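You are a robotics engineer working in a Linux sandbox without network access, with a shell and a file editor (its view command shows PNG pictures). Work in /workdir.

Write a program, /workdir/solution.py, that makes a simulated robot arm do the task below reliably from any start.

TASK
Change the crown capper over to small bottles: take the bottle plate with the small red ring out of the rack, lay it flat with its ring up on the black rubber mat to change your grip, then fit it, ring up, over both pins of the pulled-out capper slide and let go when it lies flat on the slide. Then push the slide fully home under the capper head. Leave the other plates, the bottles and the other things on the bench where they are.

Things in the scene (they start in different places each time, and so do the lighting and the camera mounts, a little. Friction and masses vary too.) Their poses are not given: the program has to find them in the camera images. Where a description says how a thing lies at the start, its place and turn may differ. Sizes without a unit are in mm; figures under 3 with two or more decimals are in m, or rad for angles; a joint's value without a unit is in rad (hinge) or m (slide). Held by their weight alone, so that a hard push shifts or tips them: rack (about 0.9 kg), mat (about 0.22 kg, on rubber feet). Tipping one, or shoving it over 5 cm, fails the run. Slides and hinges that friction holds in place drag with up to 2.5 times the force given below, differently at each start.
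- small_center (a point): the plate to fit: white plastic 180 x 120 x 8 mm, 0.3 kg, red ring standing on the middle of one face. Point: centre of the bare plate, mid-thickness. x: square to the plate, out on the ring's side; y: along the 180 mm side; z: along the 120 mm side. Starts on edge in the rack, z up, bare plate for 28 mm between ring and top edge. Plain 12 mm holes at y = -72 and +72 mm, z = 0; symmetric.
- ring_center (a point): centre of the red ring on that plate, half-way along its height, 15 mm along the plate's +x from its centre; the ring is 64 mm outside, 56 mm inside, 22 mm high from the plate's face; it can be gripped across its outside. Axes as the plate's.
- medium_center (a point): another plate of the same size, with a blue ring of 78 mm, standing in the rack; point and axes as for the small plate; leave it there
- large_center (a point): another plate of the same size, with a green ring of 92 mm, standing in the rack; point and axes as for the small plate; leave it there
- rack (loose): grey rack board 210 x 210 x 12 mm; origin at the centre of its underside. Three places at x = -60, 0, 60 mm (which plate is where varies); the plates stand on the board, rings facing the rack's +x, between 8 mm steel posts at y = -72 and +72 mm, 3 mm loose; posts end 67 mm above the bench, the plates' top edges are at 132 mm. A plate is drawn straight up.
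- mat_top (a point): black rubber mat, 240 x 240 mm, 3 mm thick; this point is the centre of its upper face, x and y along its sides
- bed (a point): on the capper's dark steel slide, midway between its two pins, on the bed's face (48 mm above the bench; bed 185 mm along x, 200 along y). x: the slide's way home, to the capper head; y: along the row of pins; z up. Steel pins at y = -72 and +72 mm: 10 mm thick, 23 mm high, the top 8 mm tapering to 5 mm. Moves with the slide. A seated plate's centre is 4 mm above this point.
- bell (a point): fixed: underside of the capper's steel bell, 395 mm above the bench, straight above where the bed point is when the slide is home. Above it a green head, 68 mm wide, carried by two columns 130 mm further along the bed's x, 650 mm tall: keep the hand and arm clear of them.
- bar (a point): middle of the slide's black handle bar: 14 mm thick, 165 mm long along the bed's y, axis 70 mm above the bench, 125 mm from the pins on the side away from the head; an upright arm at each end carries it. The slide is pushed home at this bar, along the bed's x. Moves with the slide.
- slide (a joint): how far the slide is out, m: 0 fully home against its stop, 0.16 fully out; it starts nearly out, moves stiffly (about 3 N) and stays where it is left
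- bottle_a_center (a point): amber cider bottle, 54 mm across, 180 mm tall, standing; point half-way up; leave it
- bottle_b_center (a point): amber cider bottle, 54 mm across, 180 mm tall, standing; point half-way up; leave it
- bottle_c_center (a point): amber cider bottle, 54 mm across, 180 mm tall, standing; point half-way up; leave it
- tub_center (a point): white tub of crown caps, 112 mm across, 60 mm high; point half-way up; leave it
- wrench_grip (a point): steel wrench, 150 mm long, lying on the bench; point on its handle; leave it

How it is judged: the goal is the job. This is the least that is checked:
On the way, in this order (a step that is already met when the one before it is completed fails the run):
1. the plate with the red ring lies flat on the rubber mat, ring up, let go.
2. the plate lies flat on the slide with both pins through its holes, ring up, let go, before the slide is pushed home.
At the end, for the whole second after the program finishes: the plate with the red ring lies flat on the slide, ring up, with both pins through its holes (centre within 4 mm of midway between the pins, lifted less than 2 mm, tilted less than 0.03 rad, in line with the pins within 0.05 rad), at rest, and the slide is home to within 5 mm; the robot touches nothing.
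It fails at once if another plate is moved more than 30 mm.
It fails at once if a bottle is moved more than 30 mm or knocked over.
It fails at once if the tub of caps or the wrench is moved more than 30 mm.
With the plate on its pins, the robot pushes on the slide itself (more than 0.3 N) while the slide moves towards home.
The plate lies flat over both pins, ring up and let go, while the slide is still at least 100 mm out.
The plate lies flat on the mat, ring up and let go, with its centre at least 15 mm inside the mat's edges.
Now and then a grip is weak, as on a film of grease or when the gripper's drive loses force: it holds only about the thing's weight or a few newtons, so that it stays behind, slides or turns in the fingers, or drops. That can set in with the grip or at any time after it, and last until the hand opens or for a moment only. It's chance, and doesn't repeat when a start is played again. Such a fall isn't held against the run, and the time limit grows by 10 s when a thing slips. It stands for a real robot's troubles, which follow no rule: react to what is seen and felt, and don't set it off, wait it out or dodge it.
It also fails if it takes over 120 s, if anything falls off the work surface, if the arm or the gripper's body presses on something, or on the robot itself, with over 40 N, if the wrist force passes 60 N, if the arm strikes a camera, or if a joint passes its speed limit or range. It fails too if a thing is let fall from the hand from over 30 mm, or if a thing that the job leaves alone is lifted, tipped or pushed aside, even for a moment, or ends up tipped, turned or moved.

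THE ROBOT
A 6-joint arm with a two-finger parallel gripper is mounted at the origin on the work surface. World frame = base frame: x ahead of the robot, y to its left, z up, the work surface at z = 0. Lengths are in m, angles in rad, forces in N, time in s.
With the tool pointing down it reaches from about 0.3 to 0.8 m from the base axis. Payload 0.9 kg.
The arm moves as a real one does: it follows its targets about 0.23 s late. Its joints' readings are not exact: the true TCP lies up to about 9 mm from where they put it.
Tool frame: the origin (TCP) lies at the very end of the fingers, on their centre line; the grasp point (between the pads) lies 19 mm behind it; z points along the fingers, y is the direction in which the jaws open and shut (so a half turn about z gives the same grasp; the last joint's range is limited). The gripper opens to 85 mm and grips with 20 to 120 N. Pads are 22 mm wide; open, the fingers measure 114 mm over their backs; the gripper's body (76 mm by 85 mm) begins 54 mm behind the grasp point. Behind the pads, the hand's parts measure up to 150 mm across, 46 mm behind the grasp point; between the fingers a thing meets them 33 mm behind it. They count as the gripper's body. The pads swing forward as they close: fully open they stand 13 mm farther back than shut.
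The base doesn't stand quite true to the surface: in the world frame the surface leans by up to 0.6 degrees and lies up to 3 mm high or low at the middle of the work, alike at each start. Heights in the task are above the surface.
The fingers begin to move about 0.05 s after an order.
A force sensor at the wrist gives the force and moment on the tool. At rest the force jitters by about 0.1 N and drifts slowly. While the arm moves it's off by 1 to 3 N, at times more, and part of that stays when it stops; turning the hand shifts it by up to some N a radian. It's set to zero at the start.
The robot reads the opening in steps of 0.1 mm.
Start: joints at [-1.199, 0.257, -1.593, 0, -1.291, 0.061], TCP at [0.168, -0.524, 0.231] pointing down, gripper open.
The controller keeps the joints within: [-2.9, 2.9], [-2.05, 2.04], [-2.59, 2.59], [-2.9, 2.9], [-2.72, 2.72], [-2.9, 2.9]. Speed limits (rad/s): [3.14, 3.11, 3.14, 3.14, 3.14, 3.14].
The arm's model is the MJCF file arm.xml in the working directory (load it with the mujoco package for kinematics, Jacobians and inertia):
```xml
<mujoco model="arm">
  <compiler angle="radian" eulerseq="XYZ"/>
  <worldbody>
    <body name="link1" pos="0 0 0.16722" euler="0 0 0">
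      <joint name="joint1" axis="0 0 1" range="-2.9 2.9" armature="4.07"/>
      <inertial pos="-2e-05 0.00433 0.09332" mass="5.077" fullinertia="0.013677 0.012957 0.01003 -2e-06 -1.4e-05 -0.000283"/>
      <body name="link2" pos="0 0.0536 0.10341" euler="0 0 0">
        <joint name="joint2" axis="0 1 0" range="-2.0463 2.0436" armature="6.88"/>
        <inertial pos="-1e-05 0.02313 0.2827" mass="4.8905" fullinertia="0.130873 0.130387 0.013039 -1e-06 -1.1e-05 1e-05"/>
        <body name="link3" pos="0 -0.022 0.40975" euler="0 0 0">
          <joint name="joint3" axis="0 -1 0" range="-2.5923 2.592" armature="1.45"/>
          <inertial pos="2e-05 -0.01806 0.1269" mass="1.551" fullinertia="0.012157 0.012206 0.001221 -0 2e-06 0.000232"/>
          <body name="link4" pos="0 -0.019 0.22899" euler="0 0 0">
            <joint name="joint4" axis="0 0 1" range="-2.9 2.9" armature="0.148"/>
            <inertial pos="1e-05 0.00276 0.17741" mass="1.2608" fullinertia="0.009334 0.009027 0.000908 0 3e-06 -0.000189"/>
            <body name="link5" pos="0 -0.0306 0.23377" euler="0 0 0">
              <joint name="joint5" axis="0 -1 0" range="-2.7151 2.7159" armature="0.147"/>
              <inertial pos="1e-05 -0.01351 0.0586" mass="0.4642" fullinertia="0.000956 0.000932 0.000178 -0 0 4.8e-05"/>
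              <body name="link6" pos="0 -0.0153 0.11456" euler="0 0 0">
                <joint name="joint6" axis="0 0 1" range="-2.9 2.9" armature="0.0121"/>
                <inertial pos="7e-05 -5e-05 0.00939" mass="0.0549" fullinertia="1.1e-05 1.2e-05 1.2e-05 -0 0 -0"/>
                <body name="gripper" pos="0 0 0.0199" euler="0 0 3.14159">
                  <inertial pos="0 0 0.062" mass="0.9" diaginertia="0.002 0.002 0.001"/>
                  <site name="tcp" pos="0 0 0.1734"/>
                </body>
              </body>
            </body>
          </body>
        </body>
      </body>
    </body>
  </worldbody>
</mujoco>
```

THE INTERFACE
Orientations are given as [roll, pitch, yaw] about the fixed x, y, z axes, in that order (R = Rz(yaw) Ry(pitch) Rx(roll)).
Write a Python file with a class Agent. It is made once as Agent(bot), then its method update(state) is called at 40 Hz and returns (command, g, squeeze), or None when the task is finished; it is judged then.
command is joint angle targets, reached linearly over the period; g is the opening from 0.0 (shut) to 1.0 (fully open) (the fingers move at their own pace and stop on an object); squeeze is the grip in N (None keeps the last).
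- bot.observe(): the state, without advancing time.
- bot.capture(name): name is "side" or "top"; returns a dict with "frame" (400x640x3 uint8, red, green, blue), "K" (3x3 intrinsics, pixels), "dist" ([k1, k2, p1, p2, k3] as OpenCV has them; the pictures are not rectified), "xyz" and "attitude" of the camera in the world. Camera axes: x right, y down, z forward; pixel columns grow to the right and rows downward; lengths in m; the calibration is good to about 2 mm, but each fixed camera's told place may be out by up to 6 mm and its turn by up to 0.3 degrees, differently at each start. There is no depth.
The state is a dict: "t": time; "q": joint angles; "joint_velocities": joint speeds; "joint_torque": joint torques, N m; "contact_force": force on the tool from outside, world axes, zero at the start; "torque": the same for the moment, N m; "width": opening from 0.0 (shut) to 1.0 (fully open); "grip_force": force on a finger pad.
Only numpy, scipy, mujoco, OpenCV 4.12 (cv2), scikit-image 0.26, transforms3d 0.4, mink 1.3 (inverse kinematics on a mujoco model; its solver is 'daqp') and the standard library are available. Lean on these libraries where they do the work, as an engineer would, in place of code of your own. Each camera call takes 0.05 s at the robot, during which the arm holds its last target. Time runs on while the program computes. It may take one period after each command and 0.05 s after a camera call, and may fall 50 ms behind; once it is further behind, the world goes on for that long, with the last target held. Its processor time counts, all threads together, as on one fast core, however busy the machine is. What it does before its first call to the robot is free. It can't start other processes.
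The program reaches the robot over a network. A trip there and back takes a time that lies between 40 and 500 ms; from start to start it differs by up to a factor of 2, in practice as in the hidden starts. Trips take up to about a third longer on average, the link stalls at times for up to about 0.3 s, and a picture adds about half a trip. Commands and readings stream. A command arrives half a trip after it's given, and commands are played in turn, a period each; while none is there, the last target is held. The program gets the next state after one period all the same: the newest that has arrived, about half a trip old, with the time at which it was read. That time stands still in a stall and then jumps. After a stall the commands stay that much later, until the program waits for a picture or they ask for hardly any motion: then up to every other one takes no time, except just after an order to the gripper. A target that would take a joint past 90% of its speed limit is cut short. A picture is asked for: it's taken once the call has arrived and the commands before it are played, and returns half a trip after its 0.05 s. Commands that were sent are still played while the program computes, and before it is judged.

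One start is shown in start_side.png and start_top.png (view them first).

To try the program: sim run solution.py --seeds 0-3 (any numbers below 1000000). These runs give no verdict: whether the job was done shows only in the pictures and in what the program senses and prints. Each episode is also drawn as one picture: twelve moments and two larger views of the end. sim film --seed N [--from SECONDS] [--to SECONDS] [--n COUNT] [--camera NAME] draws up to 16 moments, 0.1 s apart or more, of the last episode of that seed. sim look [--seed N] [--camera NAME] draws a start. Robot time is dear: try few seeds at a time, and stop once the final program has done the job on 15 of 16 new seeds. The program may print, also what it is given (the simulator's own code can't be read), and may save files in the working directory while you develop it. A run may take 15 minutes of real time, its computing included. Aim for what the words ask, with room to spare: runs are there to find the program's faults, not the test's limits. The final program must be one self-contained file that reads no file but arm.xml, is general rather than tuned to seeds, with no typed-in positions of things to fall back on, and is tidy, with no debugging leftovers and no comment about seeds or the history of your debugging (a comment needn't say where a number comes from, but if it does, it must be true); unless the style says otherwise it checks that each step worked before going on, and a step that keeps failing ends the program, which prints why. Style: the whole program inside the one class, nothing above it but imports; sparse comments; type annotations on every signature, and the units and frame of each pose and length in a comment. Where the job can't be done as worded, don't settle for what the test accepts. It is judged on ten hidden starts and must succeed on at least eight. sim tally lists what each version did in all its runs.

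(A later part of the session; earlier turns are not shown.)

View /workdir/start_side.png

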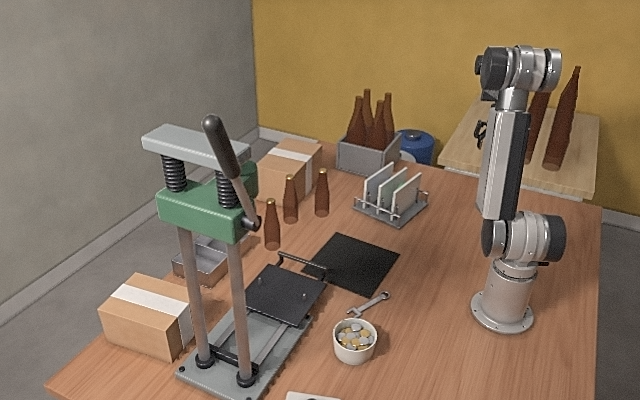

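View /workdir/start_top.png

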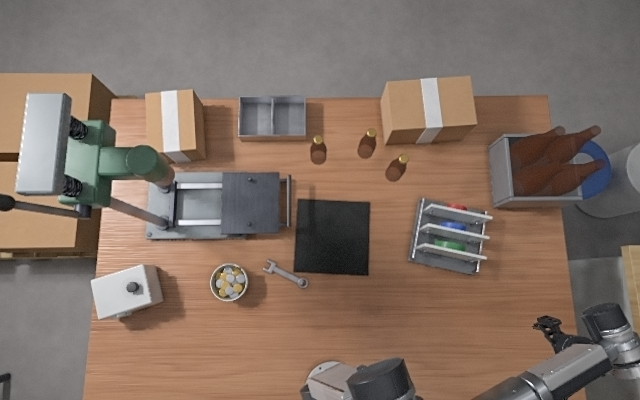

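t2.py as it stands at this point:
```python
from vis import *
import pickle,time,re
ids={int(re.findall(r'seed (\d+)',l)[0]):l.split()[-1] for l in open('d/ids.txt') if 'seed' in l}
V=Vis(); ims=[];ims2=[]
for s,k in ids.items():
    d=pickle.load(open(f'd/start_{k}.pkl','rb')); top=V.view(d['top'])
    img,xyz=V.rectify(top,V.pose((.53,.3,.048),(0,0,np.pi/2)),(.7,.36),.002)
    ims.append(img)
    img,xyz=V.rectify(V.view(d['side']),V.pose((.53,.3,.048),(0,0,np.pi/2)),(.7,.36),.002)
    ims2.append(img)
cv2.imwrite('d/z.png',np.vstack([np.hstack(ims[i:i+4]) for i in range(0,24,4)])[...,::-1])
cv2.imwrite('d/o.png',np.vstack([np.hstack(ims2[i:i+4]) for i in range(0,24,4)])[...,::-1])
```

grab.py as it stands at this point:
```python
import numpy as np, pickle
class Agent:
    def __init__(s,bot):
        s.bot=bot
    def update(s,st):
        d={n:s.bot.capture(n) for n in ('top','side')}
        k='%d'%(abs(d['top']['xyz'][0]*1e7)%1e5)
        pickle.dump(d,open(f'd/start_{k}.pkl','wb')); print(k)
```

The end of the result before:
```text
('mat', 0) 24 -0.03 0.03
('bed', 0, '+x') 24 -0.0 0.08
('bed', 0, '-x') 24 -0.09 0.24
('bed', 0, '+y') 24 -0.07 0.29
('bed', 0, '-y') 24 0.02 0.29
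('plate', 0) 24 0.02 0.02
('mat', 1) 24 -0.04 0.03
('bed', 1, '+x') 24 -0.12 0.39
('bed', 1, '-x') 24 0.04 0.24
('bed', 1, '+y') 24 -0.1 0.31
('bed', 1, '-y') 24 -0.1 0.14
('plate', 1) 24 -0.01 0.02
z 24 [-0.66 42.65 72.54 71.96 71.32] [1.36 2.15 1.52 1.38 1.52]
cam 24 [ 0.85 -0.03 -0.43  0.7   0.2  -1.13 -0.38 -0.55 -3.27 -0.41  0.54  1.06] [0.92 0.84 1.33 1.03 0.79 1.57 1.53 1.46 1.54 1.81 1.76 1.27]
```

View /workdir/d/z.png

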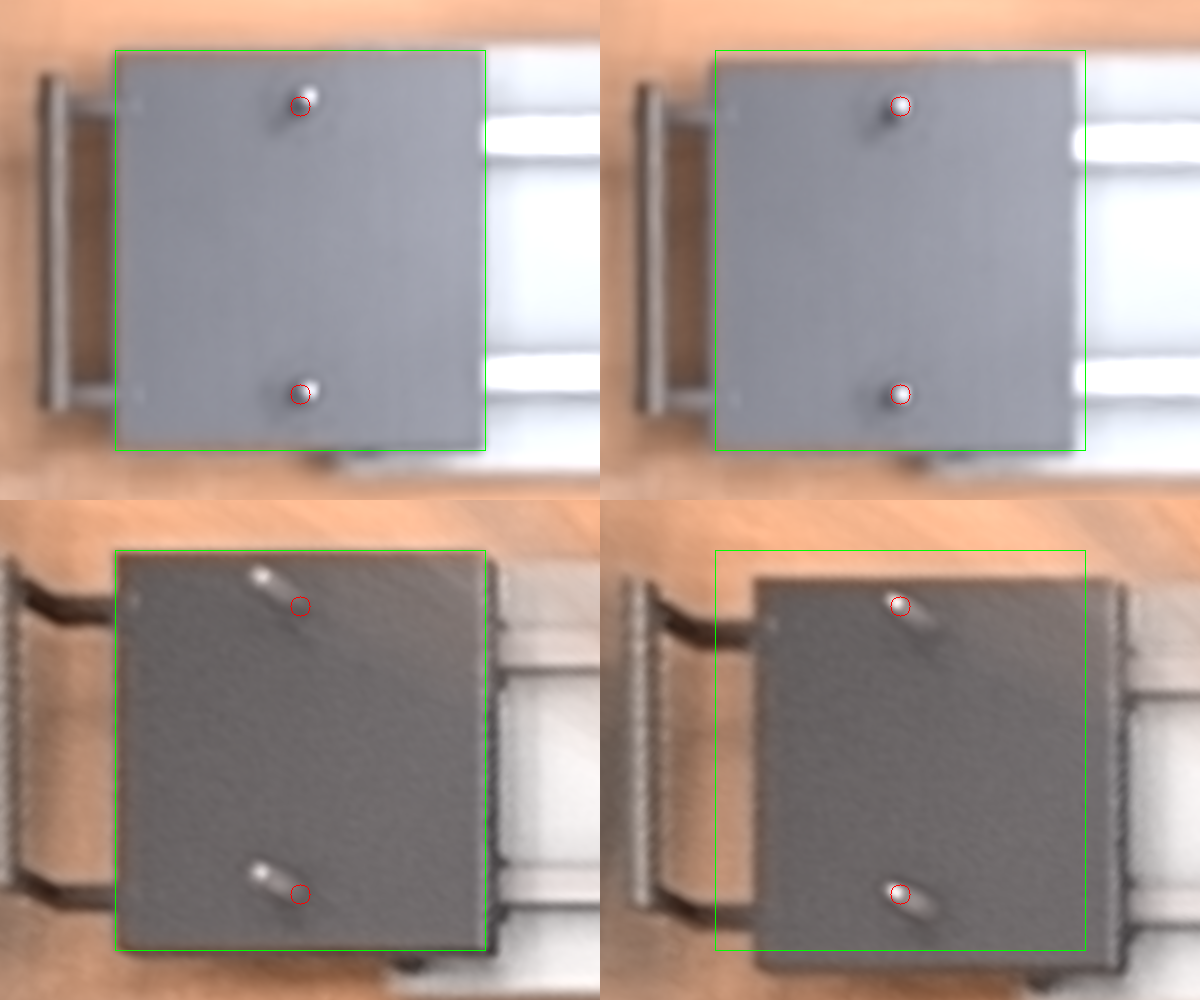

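```bash
cd /workdir; cat > solution.py <<'E'
import itertools
from typing import Any, Generator, Optional, Sequence

import cv2
import mink
import mujoco
import numpy as np
from scipy.optimize import least_squares
from scipy.spatial.transform import Rotation


class Agent:
    """Moves the red-ringed plate from the rack, by way of the mat, onto the capper's slide.

    Units are m, rad, N and s. A pose is a 4x4 matrix. Poses, points and forces are in the
    bench frame (the world frame, levelled onto the work surface) unless noted otherwise.
    """

    Task = Generator[None, None, Any]
    DT = 0.025

    # Robot calibration: true minus read joint angles (rad); bench frame in the world (m, rad).
    JOINT_OFFSETS = np.zeros(6)
    BENCH_XYZ = (0.0, 0.0, 0.0)
    BENCH_ROTVEC = (0.0, 0.0, 0.0)

    # Boxes in their own frames: half sizes and centre (m); RGB weights that rank them above
    # their surroundings.
    PLATE = dict(half=np.array([0.004, 0.09, 0.06]), mid=np.zeros(3), tint=(-0.2, 0.4, 0.8))
    MAT = dict(half=np.array([0.12, 0.12, 0.0015]), mid=np.array([0, 0, -0.0015]),
               tint=(-1.5, 0.0, 0.5))
    BED = dict(half=np.array([0.0925, 0.1, 0.005]), mid=np.array([0, 0, -0.005]),
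               tint=(-1.7, 0.0, 0.7))

    # Heights above the bench (m).
    MAT_Z, BED_Z, BAR_Z, RACK_TOP_Z, CARRY_Z = 0.003, 0.048, 0.07, 0.132, 0.105
    # Bed frame (m): pins' y, pins' height, bar's distance behind the pins, slide's stroke.
    PIN_Y, PIN_HEIGHT, BAR_X, STROKE = 0.072, 0.023, 0.125, 0.16
    # Hand (m): full opening, fingertip thickness, fingers' reach over the plate's edge.
    OPEN, FINGER, BITE = 0.085, 0.008, 0.023
    # Tilts (rad): plate as it meets the mat, hand as it slips out, hand away from the head.
    LAY_TILT, EXIT_TILT, RING_LEAN, PUSH_LEAN = 0.40, 0.61, 0.21, 0.35
    # Rotation of a plate lying ring up, in a level frame with x along the plate's -z.
    FLAT = np.array([[0, 0, -1, 0], [0, 1, 0, 0], [1, 0, 0, 0], [0, 0, 0, 1.0]])

    def __init__(self, bot: Any) -> None:
        self.bot = bot
        self.arm = mink.Configuration(mujoco.MjModel.from_xml_path("arm.xml"))
        self.reach = mink.FrameTask("tcp", "site", position_cost=1.0, orientation_cost=0.3)
        self.bench = self.pose(self.BENCH_XYZ, self.BENCH_ROTVEC)  # in the world frame
        self.from_world = np.linalg.inv(self.bench)
        self.cameras: dict[str, np.ndarray] = {}  # refined camera poses
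        self.forces: list[np.ndarray] = []
        self.opening, self.squeeze = self.OPEN, 40.0
        self.job = self.change_over()

    def update(self, state: dict) -> Optional[tuple[np.ndarray, float, float]]:
        self.state = state
        self.forces = self.forces[-7:] + [self.from_world[:3, :3] @ state["contact_force"]]
        try:
            next(self.job)
        except StopIteration:
            return None
        except RuntimeError as reason:
            print(f"Stopped at {state['t']:.1f} s: {reason}")
            return None
        return self.q, self.opening / self.OPEN, self.squeeze

    # ---- The job

    def change_over(self) -> Task:
        self.q = np.array(self.state["q"])
        self.target = self.fk(self.q)  # commanded TCP pose
        plate = self.survey((yield from self.look("top", "side")))
        was_on_mat = False
        for _ in range(8):
            if plate[2, 0] > 0.75:
                was_on_mat = was_on_mat or self.is_on_mat(plate)
                if was_on_mat and self.is_seated(plate):
                    yield from self.push_home()
                    return
                grasp = yield from self.lift_by_ring(plate)
                if grasp is not None:
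                    yield from (self.fit_on_pins if was_on_mat else self.set_on_mat)(grasp)
            elif abs(plate[2, 2]) > 0.85:
                grasp = yield from self.draw_from_rack(plate)
                if grasp is not None:
                    yield from self.lay_on_mat(grasp)
            else:
                raise RuntimeError("the plate lies so that it cannot be gripped")
            plate = yield from self.find_released_plate()
        raise RuntimeError("the plate keeps failing to reach its place")

    def draw_from_rack(self, plate: np.ndarray) -> Task:
        """Returns the plate's pose in the tool frame, or None if the grip failed."""
        if plate[2, 2] < 0:
            plate = plate @ self.pose(rotvec=(np.pi, 0, 0))
        grasp = self.edge_grasp(self.BITE)
        grip = plate @ np.linalg.inv(grasp)
        self.opening = 0.032
        yield from self.travel(self.raised(grip, 0.035))
        yield from self.settle()
        free = self.force()
        if (yield from self.probe(grip, 0.025, 6.0, free)):
            yield from self.glide(self.raised(self.target, 0.04))
            return None
        jaws = grip[:3, 1:2]
        for opening in (0.014, 0.0):
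            yield from self.grip(opening, 80.0, 0.05)
            yield from self.yield_to_force(free, jaws)
        if 0.005 < self.width() < 0.012:
            yield from self.glide(self.raised(self.target, 0.025), 0.08)
            seen = yield from self.see_edge_grasp(grasp, "side")
            if seen is not None and abs(seen[2, 3] - grasp[2, 3]) < 0.008:
                yield from self.glide(self.raised(self.target, 0.115), 0.2)
                return grasp
            yield from self.settle()
            yield from self.probe(self.raised(self.target, -0.015), 0.015, 5.0, self.force())
        yield from self.grip(0.03, 40.0)
        yield from self.glide(self.raised(self.target, 0.07))
        return None

    def lay_on_mat(self, grasp: np.ndarray) -> Task:
        """Rests the far edge on the mat, then lowers the near edge on the lower finger."""
        spot = self.mat_spot()
        hinge = spot @ self.pose((0.06, 0, 0))  # under the plate's far edge
        tilted = (hinge @ self.pose(rotvec=(0, self.LAY_TILT, 0))
                  @ self.pose((-0.06, 0, 0.004)) @ self.FLAT)
        hover = self.raised(tilted @ np.linalg.inv(grasp), 0.03)
        yield from self.glide(self.raised(hover, 0.12), via=self.raised(hover, 0.22))
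        yield from self.glide(hover, 0.2)
        grasp = yield from self.see_edge_grasp(grasp, "top", "side")
        if grasp is None:
            yield from self.grip(0.03, 40.0)
            yield from self.glide(self.raised(self.target, 0.1))
            return
        rest = tilted @ np.linalg.inv(grasp)
        free = self.force()
        yield from self.glide(self.raised(rest, 0.005), 0.06)
        yield from self.probe(self.raised(rest, -0.008), 0.005, 2.5, free)

        gap, depth = 0.022, 0.012  # m: opening, and the edge's distance from the fingertip
        edge = self.apply(self.target @ grasp, np.array([-0.004, 0, 0.06]))
        side = (np.linalg.inv(spot) @ self.target)[1, 3]
        tip_z = 0.002 + self.FINGER * np.cos(self.EXIT_TILT)
        low = (spot @ self.pose((-0.059 + depth * np.cos(self.EXIT_TILT), side, tip_z),
                                (0, self.EXIT_TILT, 0))
               @ self.pose((0.06 - self.tip_setback(0.0) + self.tip_setback(gap), 0, gap / 2))
               @ self.FLAT @ np.linalg.inv(self.edge_grasp(0.0)))
        yield from self.grip(gap, 40.0, 0.04)
        yield from self.glide(low, 0.04, 0.3)
        yield from self.glide(self.shifted(low, -0.035 * spot[:3, 0]), 0.05)
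        yield from self.glide(self.shifted(self.target, (0, 0, 0.09) - 0.02 * spot[:3, 0]))

    def lift_by_ring(self, plate: np.ndarray) -> Task:
        """Returns the plate's pose in the tool frame, or None if the grip failed."""
        if plate[:3, 2] @ self.bed[:3, 0] > 0:
            plate = plate @ self.pose(rotvec=(np.pi, 0, 0))
        tip = (self.pose((0, 0, 0.009), (0, -self.RING_LEAN, 0))
               @ self.pose((0.002, 0, -self.tip_setback(0.064)), (np.pi, 0, 0)))
        grip = self.easier_turn(plate @ self.FLAT.T @ tip)
        self.opening = self.OPEN
        yield from self.travel(self.shifted(grip, 0.025 * plate[:3, 0]))
        yield from self.settle()
        free = self.force()
        if not (yield from self.probe(grip, 0.025, 6.0, free)):
            yield from self.grip(0.05, 80.0, 0.06)
            grasp = np.linalg.inv(self.target) @ plate
            grasp[1, 3] = 0.0
            if self.holds_ring():
                yield from self.glide(self.raised(self.target, max(self.CARRY_Z - plate[2, 3], 0.05)), 0.12)
                yield from self.settle(0.003)
                if self.holds_ring():
                    return grasp
        yield from self.let_go()
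        return None

    def set_on_mat(self, grasp: np.ndarray) -> Task:
        rest = self.mat_spot() @ self.pose((0, 0, 0.004)) @ self.FLAT @ np.linalg.inv(grasp)
        yield from self.glide(self.raised(rest, self.target[2, 3] - rest[2, 3]), 0.25)
        if self.holds_ring():
            yield from self.glide(self.raised(rest, 0.008), 0.12)
            yield from self.settle()
            yield from self.probe(self.raised(rest, -0.004), 0.003, 3.0, self.force())
        yield from self.let_go()

    def fit_on_pins(self, grasp: np.ndarray) -> Task:
        hover = self.PIN_HEIGHT + 0.006  # m, plate's underside above the bed
        above = self.seat() @ np.linalg.inv(grasp)
        yield from self.glide(self.raised(above, self.CARRY_Z - self.BED_Z), 0.25)
        # Bed frame (m): where to aim on successive tries.
        for aim in ((0, 0), (0, 0), (0.003, 0), (-0.003, 0), (0, 0.003), (0, -0.003)):
            for _ in range(3):
                if not self.holds_ring():
                    break
                goal = self.shifted(self.seat(), self.bed[:3, :3] @ (*aim, hover))
                yield from self.glide(goal @ np.linalg.inv(grasp), 0.08)
                views = yield from self.look("top", "side")
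                seen = self.locate(views, self.target @ grasp, (0.002, 0.006, 0.006, 0.04, 0.02, 0.02))
                if seen is None:
                    yield from self.let_go()
                    return
                grasp = np.linalg.inv(self.target) @ seen
                offset, turn = self.difference(goal, seen)
                if offset < 0.004 and turn < 0.04:
                    break
            if not self.holds_ring():
                break
            free = self.force()
            yield from self.glide(goal @ np.linalg.inv(grasp), 0.03)
            if (yield from self.lower_over_pins(hover, free)):
                break
            yield from self.glide(goal @ np.linalg.inv(grasp), 0.05)
        else:
            raise RuntimeError("the plate does not go over the pins")
        yield from self.let_go()

    def lower_over_pins(self, hover: float, free: np.ndarray) -> Task:
        """Lowers the plate by about `hover` (m); returns whether it came to rest on the bed."""
        seat_z = self.target[2, 3] - hover
        # Height above the seat to reach (m) and speed (m/s): slow where a contact is due.
        stages = [(self.PIN_HEIGHT - 0.008, 0.004), (0.004, 0.008), (-0.005, 0.002)]
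        snags = 0
        while stages and snags < 4:
            height, speed = stages[0]
            goal = self.raised(self.target, seat_z + height - self.target[2, 3])
            if not (yield from self.probe(goal, speed, 5.0, free, len(stages) != 2)):
                stages.pop(0)
                yield from self.yield_to_force(free, np.eye(3)[:, :2])
            elif self.target[2, 3] - seat_z < 0.004:
                return True
            elif self.target[2, 3] - seat_z > self.PIN_HEIGHT - 0.002 and snags:
                return False
            else:
                snags += 1
                yield from self.yield_to_force(free, np.eye(3)[:, :2])
        return False

    def push_home(self) -> Task:
        home = self.bed[:3, 0]
        start = self.easier_turn(
            self.bed @ self.pose((-self.BAR_X - 0.032, 0, self.BAR_Z - self.BED_Z - 0.014),
                                 (0, -self.PUSH_LEAN, 0)) @ self.pose(rotvec=(np.pi, 0, 0)))
        self.opening = 0.0
        yield from self.travel(self.raised(start, 0.04))
        yield from self.glide(start, 0.08)
        yield from self.settle()
        free = self.force()
        if not (yield from self.probe(self.shifted(start, 0.13 * home), 0.04, 20.0, free)):
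            drag = self.force()
            if not (yield from self.probe(self.shifted(start, 0.2 * home), 0.005, 6.0, drag)):
                raise RuntimeError("the slide met no stop")
        pushed = (self.target[:3, 3] - start[:3, 3]) @ home
        yield from self.glide(self.shifted(self.target, -0.03 * home), 0.08)
        yield from self.glide(self.shifted(self.target, (0, 0, 0.08) - 0.08 * home))
        views = yield from self.look("top", "side")
        plate = self.locate(views, self.shifted(self.seat(), (pushed - 0.016) * home),
                            (0.002, 0.003, 0.008, 0.02, 0.01, 0.01))
        if plate is None or (plate[:3, 3] - self.bed[:3, 3]) @ home < self.STROKE - 0.03:
            raise RuntimeError("the slide stopped short of home")
        print(f"Done at {self.state['t']:.1f} s: plate fitted, slide home")

    def find_released_plate(self) -> Task:
        """Returns the plate's pose, moving the hand out of the view if it has to."""
        for _ in range(2):
            views = yield from self.look("top", "side")
            plate = self.find_plate(views)
            if plate is not None:
                return plate
            aside = self.target.copy()
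            aside[:3, :3] = self.upright(aside)
            aside[:3, 3] = 0.5 * (self.mat[:3, 3] + self.rack[:3, 3]) * (0.55, 1.5, 0) + (0, 0, 0.25)
            yield from self.travel(aside)
        raise RuntimeError("the plate is nowhere to be seen")

    def see_edge_grasp(self, grasp: np.ndarray, *cameras: str) -> Task:
        """Returns the plate's pose in the tool frame as seen, or None if it is gone."""
        views = yield from self.look(*cameras)
        if not 0.005 < self.width() < 0.012:
            return None
        seen = self.locate(views, self.target @ grasp, (0.003, 0.006, 0.012, 0.1, 0.015, 0.015))
        if seen is None:
            return None
        seen = np.linalg.inv(self.target) @ seen
        turn = Rotation.from_matrix(seen[:3, :3] @ grasp[:3, :3].T).as_rotvec()[1]
        grasp = self.pose(rotvec=(0, turn, 0)) @ grasp
        grasp[:3, 3] = seen[:3, 3] * (1, 0, 1)
        return grasp

    def let_go(self) -> Task:
        yield from self.grip(self.OPEN, 40.0)
        yield from self.glide(self.raised(self.target, 0.07))

    # ---- Geometry of the job

    def edge_grasp(self, bite: float) -> np.ndarray:
        """The plate in the tool frame, with the fingers `bite` (m) over its top edge."""
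        return np.array([[0, 1, 0, 0], [-1, 0, 0, 0], [0, 0, -1, 0.06 - bite], [0, 0, 0, 1.0]]) @ np.diag([1, -1, 1, 1.0])

    def tip_setback(self, opening: float) -> float:
        """How far behind the TCP the fingertips stand (m) at an opening (m)."""
        link, past_upright = 0.0575, 0.0057
        return np.sqrt(link**2 - past_upright**2) - np.sqrt(link**2 - (opening / 2 - past_upright)**2)

    def mat_spot(self) -> np.ndarray:
        """Level frame on the mat where the plate goes; the hand reaches in along its x."""
        for heading in np.arange(0.35, 1.2, 0.05) + np.arctan2(*self.mat[1::-1, 3]):
            spot = self.pose(self.mat[:3, 3], (0, 0, heading))
            extent = abs(self.bed[:3, 0] @ spot[:3, :2]) @ self.PLATE["half"][[2, 1]]
            room = (self.bed[:3, 3] - spot[:3, 3]) @ self.bed[:3, 0] - self.BAR_X - extent
            spot = self.shifted(spot, min(room - 0.025, 0.0) * self.bed[:3, 0])
            wrist = spot[:2, 3] - 0.32 * spot[:2, 0]
            if np.linalg.norm(wrist) > 0.31:
                break
        return spot

    def seat(self) -> np.ndarray:
        """The plate's pose when it lies on the pins."""
        return self.bed @ self.pose((0, 0, 0.004)) @ self.FLAT

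    def is_on_mat(self, plate: np.ndarray) -> bool:
        x, y, z = self.apply(np.linalg.inv(self.mat), plate[:3, 3])
        return max(abs(x), abs(y)) < 0.085 and z < 0.009 and plate[2, 0] > np.cos(0.04)

    def is_seated(self, plate: np.ndarray) -> bool:
        local = np.linalg.inv(self.bed) @ plate
        return (np.linalg.norm(local[:2, 3]) < 0.005 and local[2, 3] < 0.008
                and local[2, 0] > np.cos(0.04) and abs(local[0, 1]) < 0.05)

    def holds_ring(self) -> bool:
        return 0.058 < self.width() < 0.07

    # ---- Motion

    def fk(self, q: np.ndarray) -> np.ndarray:
        self.arm.update(q + self.JOINT_OFFSETS)
        return self.from_world @ self.arm.get_transform_frame_to_world("tcp", "site").as_matrix()

    def ik(self, goal: np.ndarray, q: np.ndarray, rounds: int = 2) -> np.ndarray:
        self.arm.update(q + self.JOINT_OFFSETS)
        self.reach.set_target(mink.SE3.from_matrix(self.bench @ goal))
        for _ in range(rounds):
            velocity = mink.solve_ik(self.arm, [self.reach], 1.0, "daqp", damping=1e-6)
            self.arm.integrate_inplace(velocity, 1.0)
        return self.arm.q - self.JOINT_OFFSETS

    def command(self, goal: np.ndarray) -> Task:
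        """Sends the TCP to a nearby pose, no faster than 2 rad/s at any joint."""
        q = self.ik(goal, self.q)
        if self.difference(self.fk(q), goal)[0] > 0.005:
            raise RuntimeError("a pose is out of the arm's reach")
        self.target = goal
        steps = int(np.abs(q - self.q).max() / (2.0 * self.DT)) + 1
        for self.q in np.linspace(self.q, q, steps + 1)[1:]:
            yield

    def glide(self, goal: np.ndarray, speed: float = 0.3, spin: float = 1.0,
              via: Optional[np.ndarray] = None) -> Task:
        """Moves smoothly at a mean `speed` (m/s) and `spin` (rad/s), bending towards `via`."""
        start = self.target
        a, c = start[:3, 3], goal[:3, 3]
        b = (a + c) / 2 if via is None else via[:3, 3]
        turn = Rotation.from_matrix(goal[:3, :3] @ start[:3, :3].T).as_rotvec()
        length = np.linalg.norm(b - a) + np.linalg.norm(c - b)
        seconds = max(length / speed, np.linalg.norm(turn) / spin, 2.0 * np.sqrt(length), 0.15)
        for t in np.linspace(0, 1, round(seconds / self.DT) + 1)[1:]:
            u = t * t * (3 - 2 * t)
            pose = self.pose(rotvec=u * turn) @ start
            pose[:3, 3] = (1 - u)**2 * a + 2 * u * (1 - u) * b + u * u * c
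            yield from self.command(pose)

    def travel(self, goal: np.ndarray) -> Task:
        """Moves the empty hand to `goal` from above."""
        ends = (self.target, goal)
        near_rack = any(np.linalg.norm((p - self.rack)[:2, 3]) < 0.2 for p in ends)
        z = max(self.RACK_TOP_Z + 0.07 if near_rack else 0.0, self.target[2, 3], goal[2, 3] + 0.03)
        if self.target[2, 3] < z - 0.03:
            yield from self.glide(self.raised(self.target, z - self.target[2, 3]))
        above = self.raised(goal, z - goal[2, 3])
        if near_rack and goal[2, 3] < self.RACK_TOP_Z:
            yield from self.glide(above)
            yield from self.glide(goal)
        else:
            yield from self.glide(goal, via=above)

    def probe(self, goal: np.ndarray, speed: float, limit: float, free: np.ndarray,
              wait: bool = True) -> Task:
        """Moves straight until the force against the move is `limit` above `free`.

        Returns whether it was; the hand then stays where it met the obstacle.
        """
        way = goal[:3, 3] - self.target[:3, 3]
        length = max(np.linalg.norm(way), 1e-6)
        left = np.linspace(1, 0, int(length / speed / self.DT) + 2)[1:]
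        for u in itertools.chain(left, itertools.repeat(0.0, 40 if wait else 0)):
            if (free - self.force(2)) @ way / length > limit:
                yield from self.command(self.fk(self.state["q"]))
                yield from self.pause(0.7)
                return True
            if u == 0 and self.lag() < 0.0005:
                break
            yield from self.command(self.shifted(goal, -u * way))
        return False

    def yield_to_force(self, free: np.ndarray, axes: np.ndarray) -> Task:
        """Gives way along `axes` (columns) until the hand no longer presses sideways."""
        for _ in range(3):
            push = axes @ axes.T @ (self.force() - free)
            size = np.linalg.norm(push)
            if size < 3.0:
                return
            yield from self.command(self.shifted(self.target, push / size * min(size / 8e3, 0.002)))
            yield from self.pause(0.85)

    def grip(self, opening: float, squeeze: float, speed: float = 0.15) -> Task:
        """Works the fingers at `speed` (m/s) and waits until they have stopped."""
        self.squeeze, start = squeeze, self.width()
        steps = int(abs(opening - start) / speed / self.DT) + 2
        for self.opening in np.linspace(start, opening, steps)[1:]:
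            yield
        width, since = start, self.state["t"]
        for _ in range(40):
            if abs(self.width() - width) > 0.0003:
                width, since = self.width(), self.state["t"]
            elif abs(width - start) > 0.002 and self.state["t"] - since > 0.15:
                return
            yield

    def settle(self, tolerance: float = 0.0004) -> Task:
        for _ in range(60):
            if self.lag() < tolerance:
                return
            yield

    def pause(self, seconds: float) -> Task:
        for _ in range(round(seconds / self.DT)):
            yield

    def lag(self) -> float:
        """How far the TCP is behind its target (m); a turn counts at a radius of 0.1 m."""
        offset, turn = self.difference(self.fk(self.state["q"]), self.target)
        return max(offset, 0.1 * turn)

    def force(self, samples: int = 6) -> np.ndarray:
        return np.mean(self.forces[-samples:], axis=0)

    def width(self) -> float:
        return self.state["width"] * self.OPEN

    def easier_turn(self, grip: np.ndarray) -> np.ndarray:
        """Of a downward grip and its half turn, the one farther from the last joint's ends."""
        outward = grip[:3, 3] * (1, 1, 0)
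        turned = grip @ self.pose(rotvec=(0, 0, np.pi))
        return min(grip, turned, key=lambda g: g[:3, 1] @ outward)

    def upright(self, tool: np.ndarray) -> np.ndarray:
        down = Rotation.align_vectors([[0, 0, -1]], [tool[:3, 2]])[0]
        return down.as_matrix() @ tool[:3, :3]

    # ---- Vision

    def look(self, *names: str) -> Task:
        """Returns undistorted, evenly exposed views taken with the arm at rest."""
        yield from self.settle(0.001)
        shots = [self.bot.capture(name) for name in names]
        views = []
        for name, shot in zip(names, shots):
            K, rgb = np.array(shot["K"], float), shot["frame"].astype(np.float32)
            maps = cv2.initUndistortRectifyMap(K, np.array(shot["dist"], float), None, K,
                                               rgb.shape[1::-1], cv2.CV_32FC1)
            rgb = cv2.remap(rgb, *maps, cv2.INTER_CUBIC)
            rgb *= 160 / np.median(rgb[len(rgb) // 2:, :, 0])
            told = self.pose(shot["xyz"], Rotation.from_euler("xyz", shot["attitude"]).as_rotvec())
            views.append(dict(name=name, K=K, rgb=rgb, arm=self.arm_spheres(),
                              pose=self.cameras.get(name, self.from_world @ told)))
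        yield
        return views

    def arm_spheres(self) -> np.ndarray:
        """Rows of x, y, z and radius (m) that cover the forearm, the wrist and the hand."""
        tool, half = self.fk(self.q), self.width() / 2
        elbow, fore, wrist = (
            self.from_world @ self.arm.get_transform_frame_to_world(link, "body").as_matrix()
            for link in ("link3", "link4", "link5"))
        rods = [(elbow, (0, 0, 0), (0, -0.019, 0.23), 0.055), (fore, (0, 0, 0), (0, 0, 0.23), 0.04),
                (wrist, (0, 0.07, 0), (0, -0.02, 0), 0.042), (tool, (0, 0, -0.3), (0, 0, -0.1), 0.045)]
        for s in (-1, 1):
            rods += [(tool, (0, s * (half + 0.004), -0.012), (0, s * (half + 0.01), -0.05), 0.016),
                     (tool, (0, s * (half + 0.015), -0.055), (0, s * 0.05, -0.1), 0.025)]
        return np.vstack([np.c_[self.apply(frame, np.linspace(a, b, 8)), np.full(8, radius)]
                          for frame, a, b, radius in rods])

    def survey(self, views: list[dict]) -> np.ndarray:
        """Finds the mat, bed and rack, makes the cameras agree, and returns the plate's pose."""
        top = views[0]
        mat = self.find_panel(top, self.MAT, self.MAT_Z)
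        bed = self.find_panel(top, self.BED, self.BED_Z)
        if (bed[:3, 3] - mat[:3, 3]) @ bed[:3, 0] < 0:
            bed = bed @ self.pose(rotvec=(0, 0, np.pi))
        plates, red = self.find_rack(top)
        level, standing = (0.01, 0.01, 0.0007, 0.002, 0.002, 0.05), (0.005, 0.005, 0.0007, 0.002, 0.01, 0.03)
        shapes, sigmas = [self.MAT, self.BED] + 3 * [self.PLATE], 2 * [level] + 3 * [standing]
        poses, _ = self.fit([top], shapes, [mat, bed, *plates], sigmas, (3, 1.5))
        poses, views = self.fit(views, shapes, poses, sigmas, (4, 2, 1.2, 1.2), 3 * (0.003,) + 3 * (0.0025,))
        self.cameras = {view["name"]: view["pose"] for view in views}
        for name, shape, pose in zip(("mat", "slide", "plate"), shapes, poses[:2] + [poses[2 + red]]):
            if self.support(views, shape, pose) < 0.4:
                raise RuntimeError(f"the {name} cannot be made out in the pictures")
        self.mat, self.bed, self.rack = poses[0], poses[1], poses[3]
        return poses[2 + red]

    def find_panel(self, view: dict, shape: dict, z: float) -> np.ndarray:
        """Rough pose of a dark, even rectangle at height `z` (m)."""
        step = 0.004
        rgb, xyz = self.rectify(view, self.pose((0.55, 0, z)), (0.7, 1.4), step)
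        busy = np.tanh(np.sqrt(sum(cv2.Sobel(rgb, -1, *d)**2 for d in ((1, 0), (0, 1))).sum(2)) / 160)
        pale = np.minimum(rgb @ np.float32(shape["tint"]) / -160, 1.1)
        gx, gy = np.meshgrid(*2 * [np.arange(-44, 45) * step])
        best, found = -np.inf, None
        for yaw in np.arange(0, np.pi if shape is self.BED else np.pi / 2, np.pi / 60):
            x, y = abs(gx * np.cos(yaw) + gy * np.sin(yaw)), abs(gy * np.cos(yaw) - gx * np.sin(yaw))
            out = np.maximum(x - shape["half"][0], y - shape["half"][1])
            rim, body, around, pins = (np.float32(m / m.sum()) for m in (
                abs(out) < 0.004, out < -0.008, abs(out - 0.008) < 0.005, np.hypot(x, y - self.PIN_Y) < 0.008))
            if shape is self.BED:
                score = cv2.filter2D(busy, -1, rim - body + 0.6 * pins) - cv2.filter2D(pale, -1, body)
            else:
                score = cv2.filter2D(busy, -1, rim - body) + cv2.filter2D(pale, -1, around - 2 * body)
            at = np.unravel_index(score.argmax(), score.shape)
            if score[at] > best:
                best, found = score[at], self.pose(xyz[at], (0, 0, yaw))
        return found

    def find_ring(self, view: dict, z: float) -> Optional[np.ndarray]:
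        """The middle of the reddest patch, as a point at height `z` (m)."""
        rgb, xyz = self.rectify(view, self.pose((0.55, 0, z)), (0.7, 1.4), 0.003)
        red = cv2.GaussianBlur(self.redness(rgb), (0, 0), 1.5)
        if red.max() < 0.18:
            return None
        peak = xyz[np.unravel_index(red.argmax(), red.shape)]
        return xyz[(red > 0.5 * red.max()) & (np.linalg.norm(xyz - peak, axis=2) < 0.075)].mean(0)

    def find_rack(self, view: dict) -> tuple[list[np.ndarray], int]:
        """Rough poses of the three standing plates, and which of them has the red ring."""
        ring = self.find_ring(view, self.RACK_TOP_Z - 0.037)
        if ring is None:
            raise RuntimeError("no red ring is to be seen")
        best, found = -np.inf, None
        behind_ring = np.s_[55:95, 80:100]
        for yaw in np.arange(-0.7, 0.7, 0.03):
            rgb, xyz = self.rectify(view, self.pose((*ring[:2], self.RACK_TOP_Z), (0, 0, yaw)), (0.4, 0.3), 0.002)
            white = cv2.blur(rgb @ np.float32(self.PLATE["tint"]), (3, 90))
            edge = white - np.roll(white, -4, 1)
            loose = cv2.dilate(edge, np.ones((1, 3)))
            for red in range(3):
                score = (edge + sum(np.roll(loose, 30 * (red - k), 1) for k in range(3)))[behind_ring]
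                at = np.unravel_index(score.argmax(), score.shape)
                if score[at] > best:
                    plate = self.pose(xyz[behind_ring][at] - (0, 0, 0.06), (0, 0, yaw))
                    best = score[at]
                    found = [plate @ self.pose((0.06 * (k - red), 0, 0)) for k in range(3)], red
        return found

    def find_plate(self, views: list[dict]) -> Optional[np.ndarray]:
        """The red-ringed plate's pose, lying ring up or standing in the rack."""
        guesses = []
        for view, z in itertools.product(views, np.arange(0.007, 0.1, 0.015)):
            ring = self.find_ring(view, z + 0.02)
            if ring is not None:
                guesses += [self.pose((*ring[:2], z), (0, 0, yaw)) @ self.FLAT
                            for yaw in np.arange(0, np.pi, 0.13)]
        guesses += [self.rack @ self.pose((x, 0, 0)) for x in (-0.06, 0.0, 0.06)]
        return self.locate(views, np.array(guesses), (0.006, 0.008, 0.008, 0.08, 0.12, 0.12))

    def locate(self, views: list[dict], guesses: np.ndarray, sigma: Sequence[float]) -> Optional[np.ndarray]:
        """The plate's pose near the guesses; `sigma` is their spread (m, rad; plate frame)."""
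        random = np.random.default_rng(0)
        poses = guesses.reshape(-1, 4, 4)
        for spread in (1.0, 1.0, 0.5, 0.25):
            elite = poses[np.argsort(-self.likeness(views, poses))[:30]]
            noise = spread * random.normal(size=(500, 6)) * sigma
            steps = np.tile(np.eye(4), (len(noise), 1, 1))
            steps[:, :3, :3], steps[:, :3, 3] = Rotation.from_rotvec(noise[:, 3:]).as_matrix(), noise[:, :3]
            poses = np.concatenate([elite, elite[np.arange(len(steps)) % len(elite)] @ steps])
        best = poses[self.likeness(views, poses).argmax()]
        prior = guesses if guesses.ndim == 2 else best
        (plate,), _ = self.fit(views, [self.PLATE], [prior], [sigma], (2.5, 1.5, 1.2), start=best)
        return plate if self.support(views, self.PLATE, plate) > 0.5 else None

    def likeness(self, views: list[dict], poses: np.ndarray) -> np.ndarray:
        """How much each pose looks like a white plate with a red ring."""
        s = np.linspace(-0.85, 0.85, 6)
        square = np.vstack([np.c_[0 * s, s, 0 * s + k] for k in (-1, 1)] + [np.c_[0 * s, 0 * s + k, s] for k in (-1, 1)])
        rim, out = square * self.PLATE["half"], np.trunc(square)
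        a = np.arange(24) * np.pi / 12
        ring = np.c_[0 * a + 0.02, 0.03 * np.cos(a), 0.03 * np.sin(a)]
        points = np.stack([rim - 0.006 * out, rim + 0.009 * out, ring])
        xyz = np.einsum("nij,klj->knli", poses[:, :3, :3], points) + poses[:, None, :3, 3]
        total = np.zeros(len(poses))
        for view in views:
            inside, outside, on_ring = (
                cv2.remap(view["rgb"], uv, None, cv2.INTER_LINEAR) for uv in np.float32(self.project(view, xyz)))
            total += np.tanh((inside - outside) @ self.PLATE["tint"] / 60).mean(1)
            total += np.clip(self.redness(on_ring) / 0.3, 0, 1).mean(1)
        return total

    def fit(self, views: list[dict], shapes: list[dict], priors: list[np.ndarray],
            sigmas: list[Sequence[float]], reaches: Sequence[float], camera_sigma: Sequence[float] = (),
            start: Optional[np.ndarray] = None) -> tuple[list[np.ndarray], list[dict]]:
        """Fits the boxes' outlines to edges within each reach (pixels) in turn.

        Sigmas are in m and rad, in each thing's own frame; the cameras move too if they have one.
        """
        scale = np.concatenate([*sigmas, *len(views) * [camera_sigma]])

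        def unpack(x: np.ndarray) -> tuple[list[np.ndarray], list[dict]]:
            steps = [self.pose(d[:3], d[3:]) for d in (x * scale).reshape(-1, 6)]
            moved = [dict(v, pose=v["pose"] @ d) for v, d in zip(views, steps[len(shapes):])]
            return [pose @ d for pose, d in zip(priors, steps)], moved or views

        def misfit(x: np.ndarray, edges: list[list[tuple]], spread: float) -> np.ndarray:
            poses, moved = unpack(x)
            parts = [x]
            for view, found in zip(moved, edges):
                uv = self.project(view, np.vstack([self.apply(p, f[0]) for p, f in zip(poses, found)]))
                at, normal, weight = (np.concatenate([f[k] for f in found]) for k in (1, 2, 3))
                error = np.sum((uv - at) * normal, axis=1) / spread
                parts.append(weight * np.sign(error) * np.sqrt(np.log1p(error**2)) * spread / 0.4)
            return np.concatenate(parts)

        x = np.zeros(len(scale))
        if start is not None:
            step = np.linalg.inv(priors[0]) @ start
            x[:6] = np.r_[step[:3, 3], Rotation.from_matrix(step[:3, :3]).as_rotvec()] / scale[:6]
        for reach in reaches:
            poses, moved = unpack(x)
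            edges = [[self.edges(view, *thing, reach) for thing in zip(shapes, poses)] for view in moved]
            x = least_squares(misfit, x, args=(edges, 0.25 * reach), max_nfev=6, ftol=1e-3).x
        return unpack(x)

    def support(self, views: list[dict], shape: dict, pose: np.ndarray) -> float:
        """The share of the box's visible outline that lies on an edge in the pictures."""
        hits = []
        for view in views:
            points, at, _, weight = self.edges(view, shape, pose, 1.2)
            miss = np.linalg.norm(self.project(view, self.apply(pose, points)) - at, axis=1)
            hits += list((miss < 0.7) & (weight > 0))
        return sum(hits) / max(len(hits), 25)

    def outline(self, view: dict, shape: dict, pose: np.ndarray) -> tuple[np.ndarray, np.ndarray]:
        """Points (m) and directions on the box's silhouette that the arm leaves in view; box frame."""
        eye = view["pose"][:3, 3]
        local = self.apply(np.linalg.inv(pose), eye) - shape["mid"]
        half, axes = shape["half"], np.eye(3)
        points, along = [], []
        for (i, j, k), a, b in itertools.product(((0, 1, 2), (1, 2, 0), (2, 0, 1)), (-1, 1), (-1, 1)):
            if half[i] > 0.02 and (a * local[j] > half[j]) != (b * local[k] > half[k]):
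                for s in np.linspace(0.008 - half[i], half[i] - 0.008, int(half[i] / 0.006)):
                    points.append(shape["mid"] + a * half[j] * axes[j] + b * half[k] * axes[k] + s * axes[i])
                    along.append(axes[i])
        points, along = np.array(points), np.array(along)
        rays, centres = self.apply(pose, points) - eye, view["arm"][:, :3] - eye
        share = np.clip(rays @ centres.T / np.sum(rays**2, axis=1, keepdims=True), 0, 1)
        gaps = np.linalg.norm(share[..., None] * rays[:, None] - centres, axis=2) - view["arm"][:, 3]
        clear = gaps.min(1) >= min(gaps.min(1).max(), 0.0)
        return points[clear], along[clear]

    def edges(self, view: dict, shape: dict, pose: np.ndarray, reach: float) -> tuple[np.ndarray, ...]:
        """Outline points (m, box frame), the edge near each (pixels), its normal and its weight."""
        points, along = self.outline(view, shape, pose)
        uv = self.project(view, self.apply(pose, points))
        tangent = self.project(view, self.apply(pose, points + 0.004 * along)) - uv
        normal = tangent[:, ::-1] * (1, -1) / np.linalg.norm(tangent, axis=1, keepdims=True)
        outward = uv - self.project(view, self.apply(pose, shape["mid"]))
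        normal *= np.sign(np.sum(normal * outward, axis=1, keepdims=True))
        s = np.arange(-reach - 0.75, reach + 0.8, 0.25)
        grid = uv[:, None] + s[:, None] * normal[:, None]
        profile = np.mean([cv2.remap(view["rgb"], np.float32(grid + k * tangent[:, None]), None, cv2.INTER_CUBIC)
                           for k in (-1, 0, 1)], axis=0)
        change = profile[:, :-4] - profile[:, 4:]
        contrast = np.linalg.norm(change, axis=2)
        if shape is not self.BED:
            contrast *= np.sign(change @ shape["tint"])
        before, here, after, s = contrast[:, :-2], contrast[:, 1:-1], contrast[:, 2:], s[3:-3]
        peaks = here * (here >= before) * (here > after) * (here > 10)
        best = np.arange(len(uv)), np.argmax(peaks * np.exp(-0.5 * (s / reach)**2), axis=1)
        bend = np.minimum(before - 2 * here + after, -1e-6)
        shift = s[best[1]] + np.clip(0.125 * (before - after) / bend, -0.25, 0.25)[best]
        return points, uv + shift[:, None] * normal, normal, np.minimum(peaks[best] / 50, 1)

    def rectify(self, view: dict, plane: np.ndarray, size: tuple[float, float],
                step: float) -> tuple[np.ndarray, np.ndarray]:
        """The view of a `size` (m) patch of a frame's xy plane, and each pixel's point."""
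        x, y = np.meshgrid(*((np.arange(round(side / step)) * step - side / 2) for side in size))
        xyz = self.apply(plane, np.dstack([x, y, 0 * x]))
        return cv2.remap(view["rgb"], np.float32(self.project(view, xyz)), None, cv2.INTER_LINEAR), xyz

    @staticmethod
    def project(view: dict, points: np.ndarray) -> np.ndarray:
        uvw = (points - view["pose"][:3, 3]) @ (view["pose"][:3, :3] @ view["K"].T)
        return uvw[..., :2] / uvw[..., 2:]

    @staticmethod
    def redness(rgb: np.ndarray) -> np.ndarray:
        r, g, b = np.moveaxis(rgb, -1, 0)
        return (r - g - 2 * abs(g - b)) / (abs(r) + 30)

    # ---- Poses

    @staticmethod
    def pose(xyz: Sequence[float] = (0, 0, 0), rotvec: Sequence[float] = (0, 0, 0)) -> np.ndarray:
        pose = np.eye(4)
        pose[:3, :3], pose[:3, 3] = cv2.Rodrigues(np.array(rotvec, float))[0], xyz
        return pose

    @staticmethod
    def apply(pose: np.ndarray, points: np.ndarray) -> np.ndarray:
        return points @ pose[:3, :3].T + pose[:3, 3]

    @staticmethod
    def difference(a: np.ndarray, b: np.ndarray) -> tuple[float, float]:
        """Distance (m) and angle (rad) between two poses."""
        return np.linalg.norm((a - b)[:3, 3]), Rotation.from_matrix(a[:3, :3].T @ b[:3, :3]).magnitude()

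    def shifted(self, pose: np.ndarray, xyz: Sequence[float]) -> np.ndarray:
        return self.pose(xyz) @ pose

    def raised(self, pose: np.ndarray, dz: float) -> np.ndarray:
        return self.shifted(pose, (0, 0, dz))
E
python - <<'E'
s=open('/workdir/solution.py').read()
s=s.replace("return np.array([[0, 1, 0, 0], [-1, 0, 0, 0], [0, 0, -1, 0.06 - bite], [0, 0, 0, 1.0]]) @ np.diag([1, -1, 1, 1.0])","return np.array([[0, -1, 0, 0], [-1, 0, 0, 0], [0, 0, -1, 0.06 - bite], [0, 0, 0, 1.0]])")
s=s.replace("@ self.pose((0.06 - self.tip_setback(0.0) + self.tip_setback(gap), 0, gap / 2))","@ self.pose((0.06 + self.tip_setback(gap), 0, gap / 2))")
s=s.replace("        edge = self.apply(self.target @ grasp, np.array([-0.004, 0, 0.06]))\n","")
open('/workdir/solution.py','w').write(s)
E
cat > dry.py <<'E'
# offline: real start pictures, ideal arm; checks joint paths and clearances
import pickle,re,time,numpy as np,sys
from solution import Agent
np.set_printoptions(precision=2,suppress=True,linewidth=200)
ids={int(re.findall(r'seed (\d+)',l)[0]):l.split()[-1] for l in open('d/ids.txt') if 'seed' in l}
class Bot:
    def capture(s,n): return s.d[n]
class Dry(Agent):
    def job2(s):
        s.q=np.array(s.state['q']); s.target=s.fk(s.q)
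        v=yield from s.look('top','side'); t=time.time(); P=s.survey(v); s.tt=time.time()-t; s.P=P
        s.w=.008; s.ph='rack'; g=yield from s.draw_from_rack(P)
        s.ph='lay'; yield from s.lay_on_mat(g)
        P=s.mat_spot()@s.pose((0,0,.004))@s.FLAT; s.w=.064; s.ph='ring'
        g=yield from s.lift_by_ring(P); s.ph='fit'
        yield from s.fit_on_pins(g); s.ph='push'; s.w=0
        yield from s.push_home()
    def width(s): return getattr(s,'w',.085)
    def locate(s,v,g,sig): return g
    def lower_over_pins(s,h,f):
        yield from s.glide(s.raised(s.target,-h)); return True
    def probe(s,goal,sp,lim,free,wait=True):
        if s.ph=='push' and lim<10: goal=s.shifted(goal,-.022*s.bed[:3,0])
        if s.ph=='lay': goal=s.raised(goal,.008)
        yield from Agent.probe(s,goal,sp,lim,free,wait); return s.ph=='push' and lim<10
for sd,k in ids.items():
    b=Bot(); b.d=pickle.load(open(f'd/start_{k}.pkl','rb')); a=Dry(b); a.job=a.job2()
    q=np.array([-1.199,0.257,-1.593,0,-1.291,0.061]); Q=[]; cl={}; t=0
    while True:
        r=a.update(dict(t=t,q=q,contact_force=np.zeros(3),width=1)); t+=.025
        if r is None: break
        q=r[0]; Q.append(q)
        if hasattr(a,'ph') and len(Q)%3==0:
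            S=a.arm_spheres()
            bell=a.bed[:3,3]+.145*a.bed[:3,0]
            d=np.hypot(np.maximum(np.linalg.norm(S[:,:2]-bell[:2],axis=1)-.034,0),np.maximum(.395-S[:,2],0))-S[:,3]
            cl['head_'+a.ph]=min(cl.get('head_'+a.ph,1),d.min())
            L=a.apply(np.linalg.inv(a.rack),S[:,:3]); d=np.linalg.norm(np.maximum(abs(L)-[.085,.1,.06],0),axis=1)-S[:,3]
            if a.ph!='rack': cl['rack']=min(cl.get('rack',1),d.min())
            cl['base']=min(cl.get('base',1),(np.hypot(S[16:,0],S[16:,1])-S[16:,3]).min())
            if a.ph=='lay':
                L=a.apply(np.linalg.inv(a.bed),S[:,:3])-[-.125,0,.022]; d=np.linalg.norm(np.maximum(abs(L)-[.007,.083,.007],0),axis=1)-S[:,3]; cl['bar']=min(cl.get('bar',1),d.min())
    Q=np.array(Q); sp=a.mat_spot()
    print(sd,round(t,1),round(a.tt,1),Q.min(0),Q.max(0),(abs(np.diff(Q,axis=0)).max()*40).round(1),{k:int(v*1e3) for k,v in cl.items() if v<.09},'hd',np.arctan2(sp[1,0],sp[0,0]).round(2),int(1e3*np.linalg.norm((sp-a.mat)[:3,3])))
E
python dry.py | grep -v Done
```

```text
0 38.3 1.6 [-1.2  -0.18 -2.35 -0.01 -1.39 -1.22] [ 0.48  0.56 -1.32  1.59 -0.44  2.31] 1.9 {'head_fit': 62, 'head_push': 64} hd 0.68 0
1 38.4 1.6 [-1.2  -0.19 -2.35 -0.01 -1.32 -1.25] [ 0.49  0.63 -1.43  1.89 -0.3   2.54] 2.0 {'rack': 30, 'head_fit': 50, 'head_push': 58} hd 0.64 10
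2 38.6 1.5 [-1.2  -0.15 -2.34 -0.   -1.42 -1.23] [ 0.47  0.6  -1.23  1.75 -0.37  2.44] 2.0 {'head_fit': 60, 'head_push': 65} hd 0.55 0
3 38.4 1.6 [-1.2  -0.17 -2.36 -0.01 -1.4  -1.22] [ 0.41  0.57 -1.28  1.58 -0.45  2.31] 1.9 {'rack': 63, 'head_fit': 51, 'head_push': 52} hd 0.59 0
4 38.4 1.5 [-1.2  -0.15 -2.35 -0.01 -1.37 -1.23] [ 0.45  0.56 -1.41  1.75 -0.37  2.44] 2.0 {'rack': 66, 'head_fit': 59, 'head_push': 61} hd 0.52 0
5 39.0 1.8 [-1.2  -0.07 -2.35 -0.02 -1.42 -1.3 ] [ 0.42  0.59 -1.25  2.21 -0.15  2.76] 2.0 {'rack': 53, 'head_fit': 55, 'head_push': 63} hd 0.31 0
6 38.1 1.5 [-1.2  -0.2  -2.36 -0.   -1.36 -1.22] [ 0.42  0.56 -1.44  1.57 -0.45  2.3 ] 2.0 {'head_fit': 53, 'head_push': 57} hd 0.72 28
7 38.8 1.6 [-1.2  -0.08 -2.37 -0.02 -1.39 -1.31] [ 0.49  0.56 -1.33  2.21 -0.15  2.76] 2.0 {'head_fit': 59, 'head_push': 66} hd 0.25 0
8 38.5 1.4 [-1.2  -0.14 -2.34 -0.   -1.39 -1.24] [ 0.39  0.56 -1.32  1.84 -0.33  2.5 ] 2.0 {'rack': 78, 'head_fit': 48, 'head_push': 52} hd 0.42 0
9 38.6 1.5 [-1.2  -0.18 -2.36 -0.   -1.38 -1.25] [ 0.49  0.58 -1.38  1.83 -0.33  2.5 ] 2.0 {'head_fit': 51, 'head_push': 53} hd 0.64 0
10 38.8 1.7 [-1.2  -0.11 -2.36 -0.   -1.46 -1.25] [ 0.44  0.69 -1.09  1.92 -0.29  2.56] 1.9 {'head_fit': 57, 'head_push': 61} hd 0.53 1
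11 38.1 1.7 [-1.2  -0.16 -2.35  0.   -1.32 -1.22] [ 0.47  0.56 -1.45  1.59 -0.45  2.31] 2.0 {'rack': 73, 'head_fit': 60, 'head_push': 63} hd 0.56 0
12 38.3 1.5 [-1.2  -0.13 -2.34  0.   -1.33 -1.25] [ 0.49  0.57 -1.52  1.9  -0.3   2.55] 2.0 {'rack': 34, 'head_fit': 60, 'head_push': 64} hd 0.59 8
13 38.3 1.6 [-1.2  -0.14 -2.36  0.   -1.36 -1.26] [ 0.38  0.56 -1.36  1.9  -0.3   2.55] 2.0 {'head_fit': 53, 'head_push': 61} hd 0.5 63
14 39.2 1.7 [-1.2  -0.08 -2.36 -0.01 -1.47 -1.28] [ 0.51  0.69 -1.08  2.11 -0.2   2.7 ] 2.0 {'head_fit': 52, 'head_push': 56} hd 0.35 0
15 38.4 1.5 [-1.2  -0.15 -2.36  0.   -1.3  -1.26] [ 0.48  0.56 -1.49  1.92 -0.29  2.57] 2.0 {'rack': 83, 'head_fit': 61, 'head_push': 69} hd 0.44 0
16 38.5 1.6 [-1.2  -0.15 -2.35 -0.01 -1.45 -1.22] [ 0.4   0.64 -1.17  1.67 -0.41  2.37] 2.0 {'rack': 66, 'head_fit': 52, 'head_push': 60} hd 0.55 0
17 38.0 1.6 [-1.2  -0.16 -2.36  0.   -1.35 -1.23] [ 0.33  0.56 -1.33  1.68 -0.4   2.39] 2.0 {'head_fit': 50, 'head_push': 52} hd 0.57 20
18 38.9 1.6 [-1.2  -0.12 -2.37 -0.01 -1.4  -1.3 ] [ 0.51  0.56 -1.3   2.11 -0.2   2.69] 2.0 {'head_fit': 63, 'head_push': 65} hd 0.4 0
19 38.5 1.7 [-1.2  -0.22 -2.37 -0.   -1.4  -1.23] [ 0.52  0.57 -1.28  1.58 -0.44  2.31] 1.9 {'head_fit': 64, 'head_push': 66} hd 0.76 0
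20 38.6 1.6 [-1.2  -0.16 -2.36  0.   -1.32 -1.26] [ 0.52  0.55 -1.53  1.92 -0.29  2.57] 2.0 {'rack': 58, 'head_fit': 57, 'head_push': 59} hd 0.4 0
21 38.7 1.8 [-1.2  -0.09 -2.35 -0.   -1.42 -1.26] [ 0.44  0.61 -1.21  2.02 -0.24  2.63] 1.9 {'rack': 63, 'head_fit': 58, 'head_push': 66} hd 0.42 0
22 38.3 2.2 [-1.2  -0.15 -2.35 -0.01 -1.39 -1.23] [ 0.33  0.59 -1.33  1.77 -0.36  2.45] 2.0 {'rack': 79, 'head_fit': 46, 'head_push': 48} hd 0.52 73
23 38.6 1.7 [-1.2  -0.11 -2.37 -0.   -1.43 -1.27] [ 0.42  0.63 -1.19  2.01 -0.24  2.63] 2.0 {'rack': 76, 'head_fit': 57, 'head_push': 59} hd 0.39 0
```

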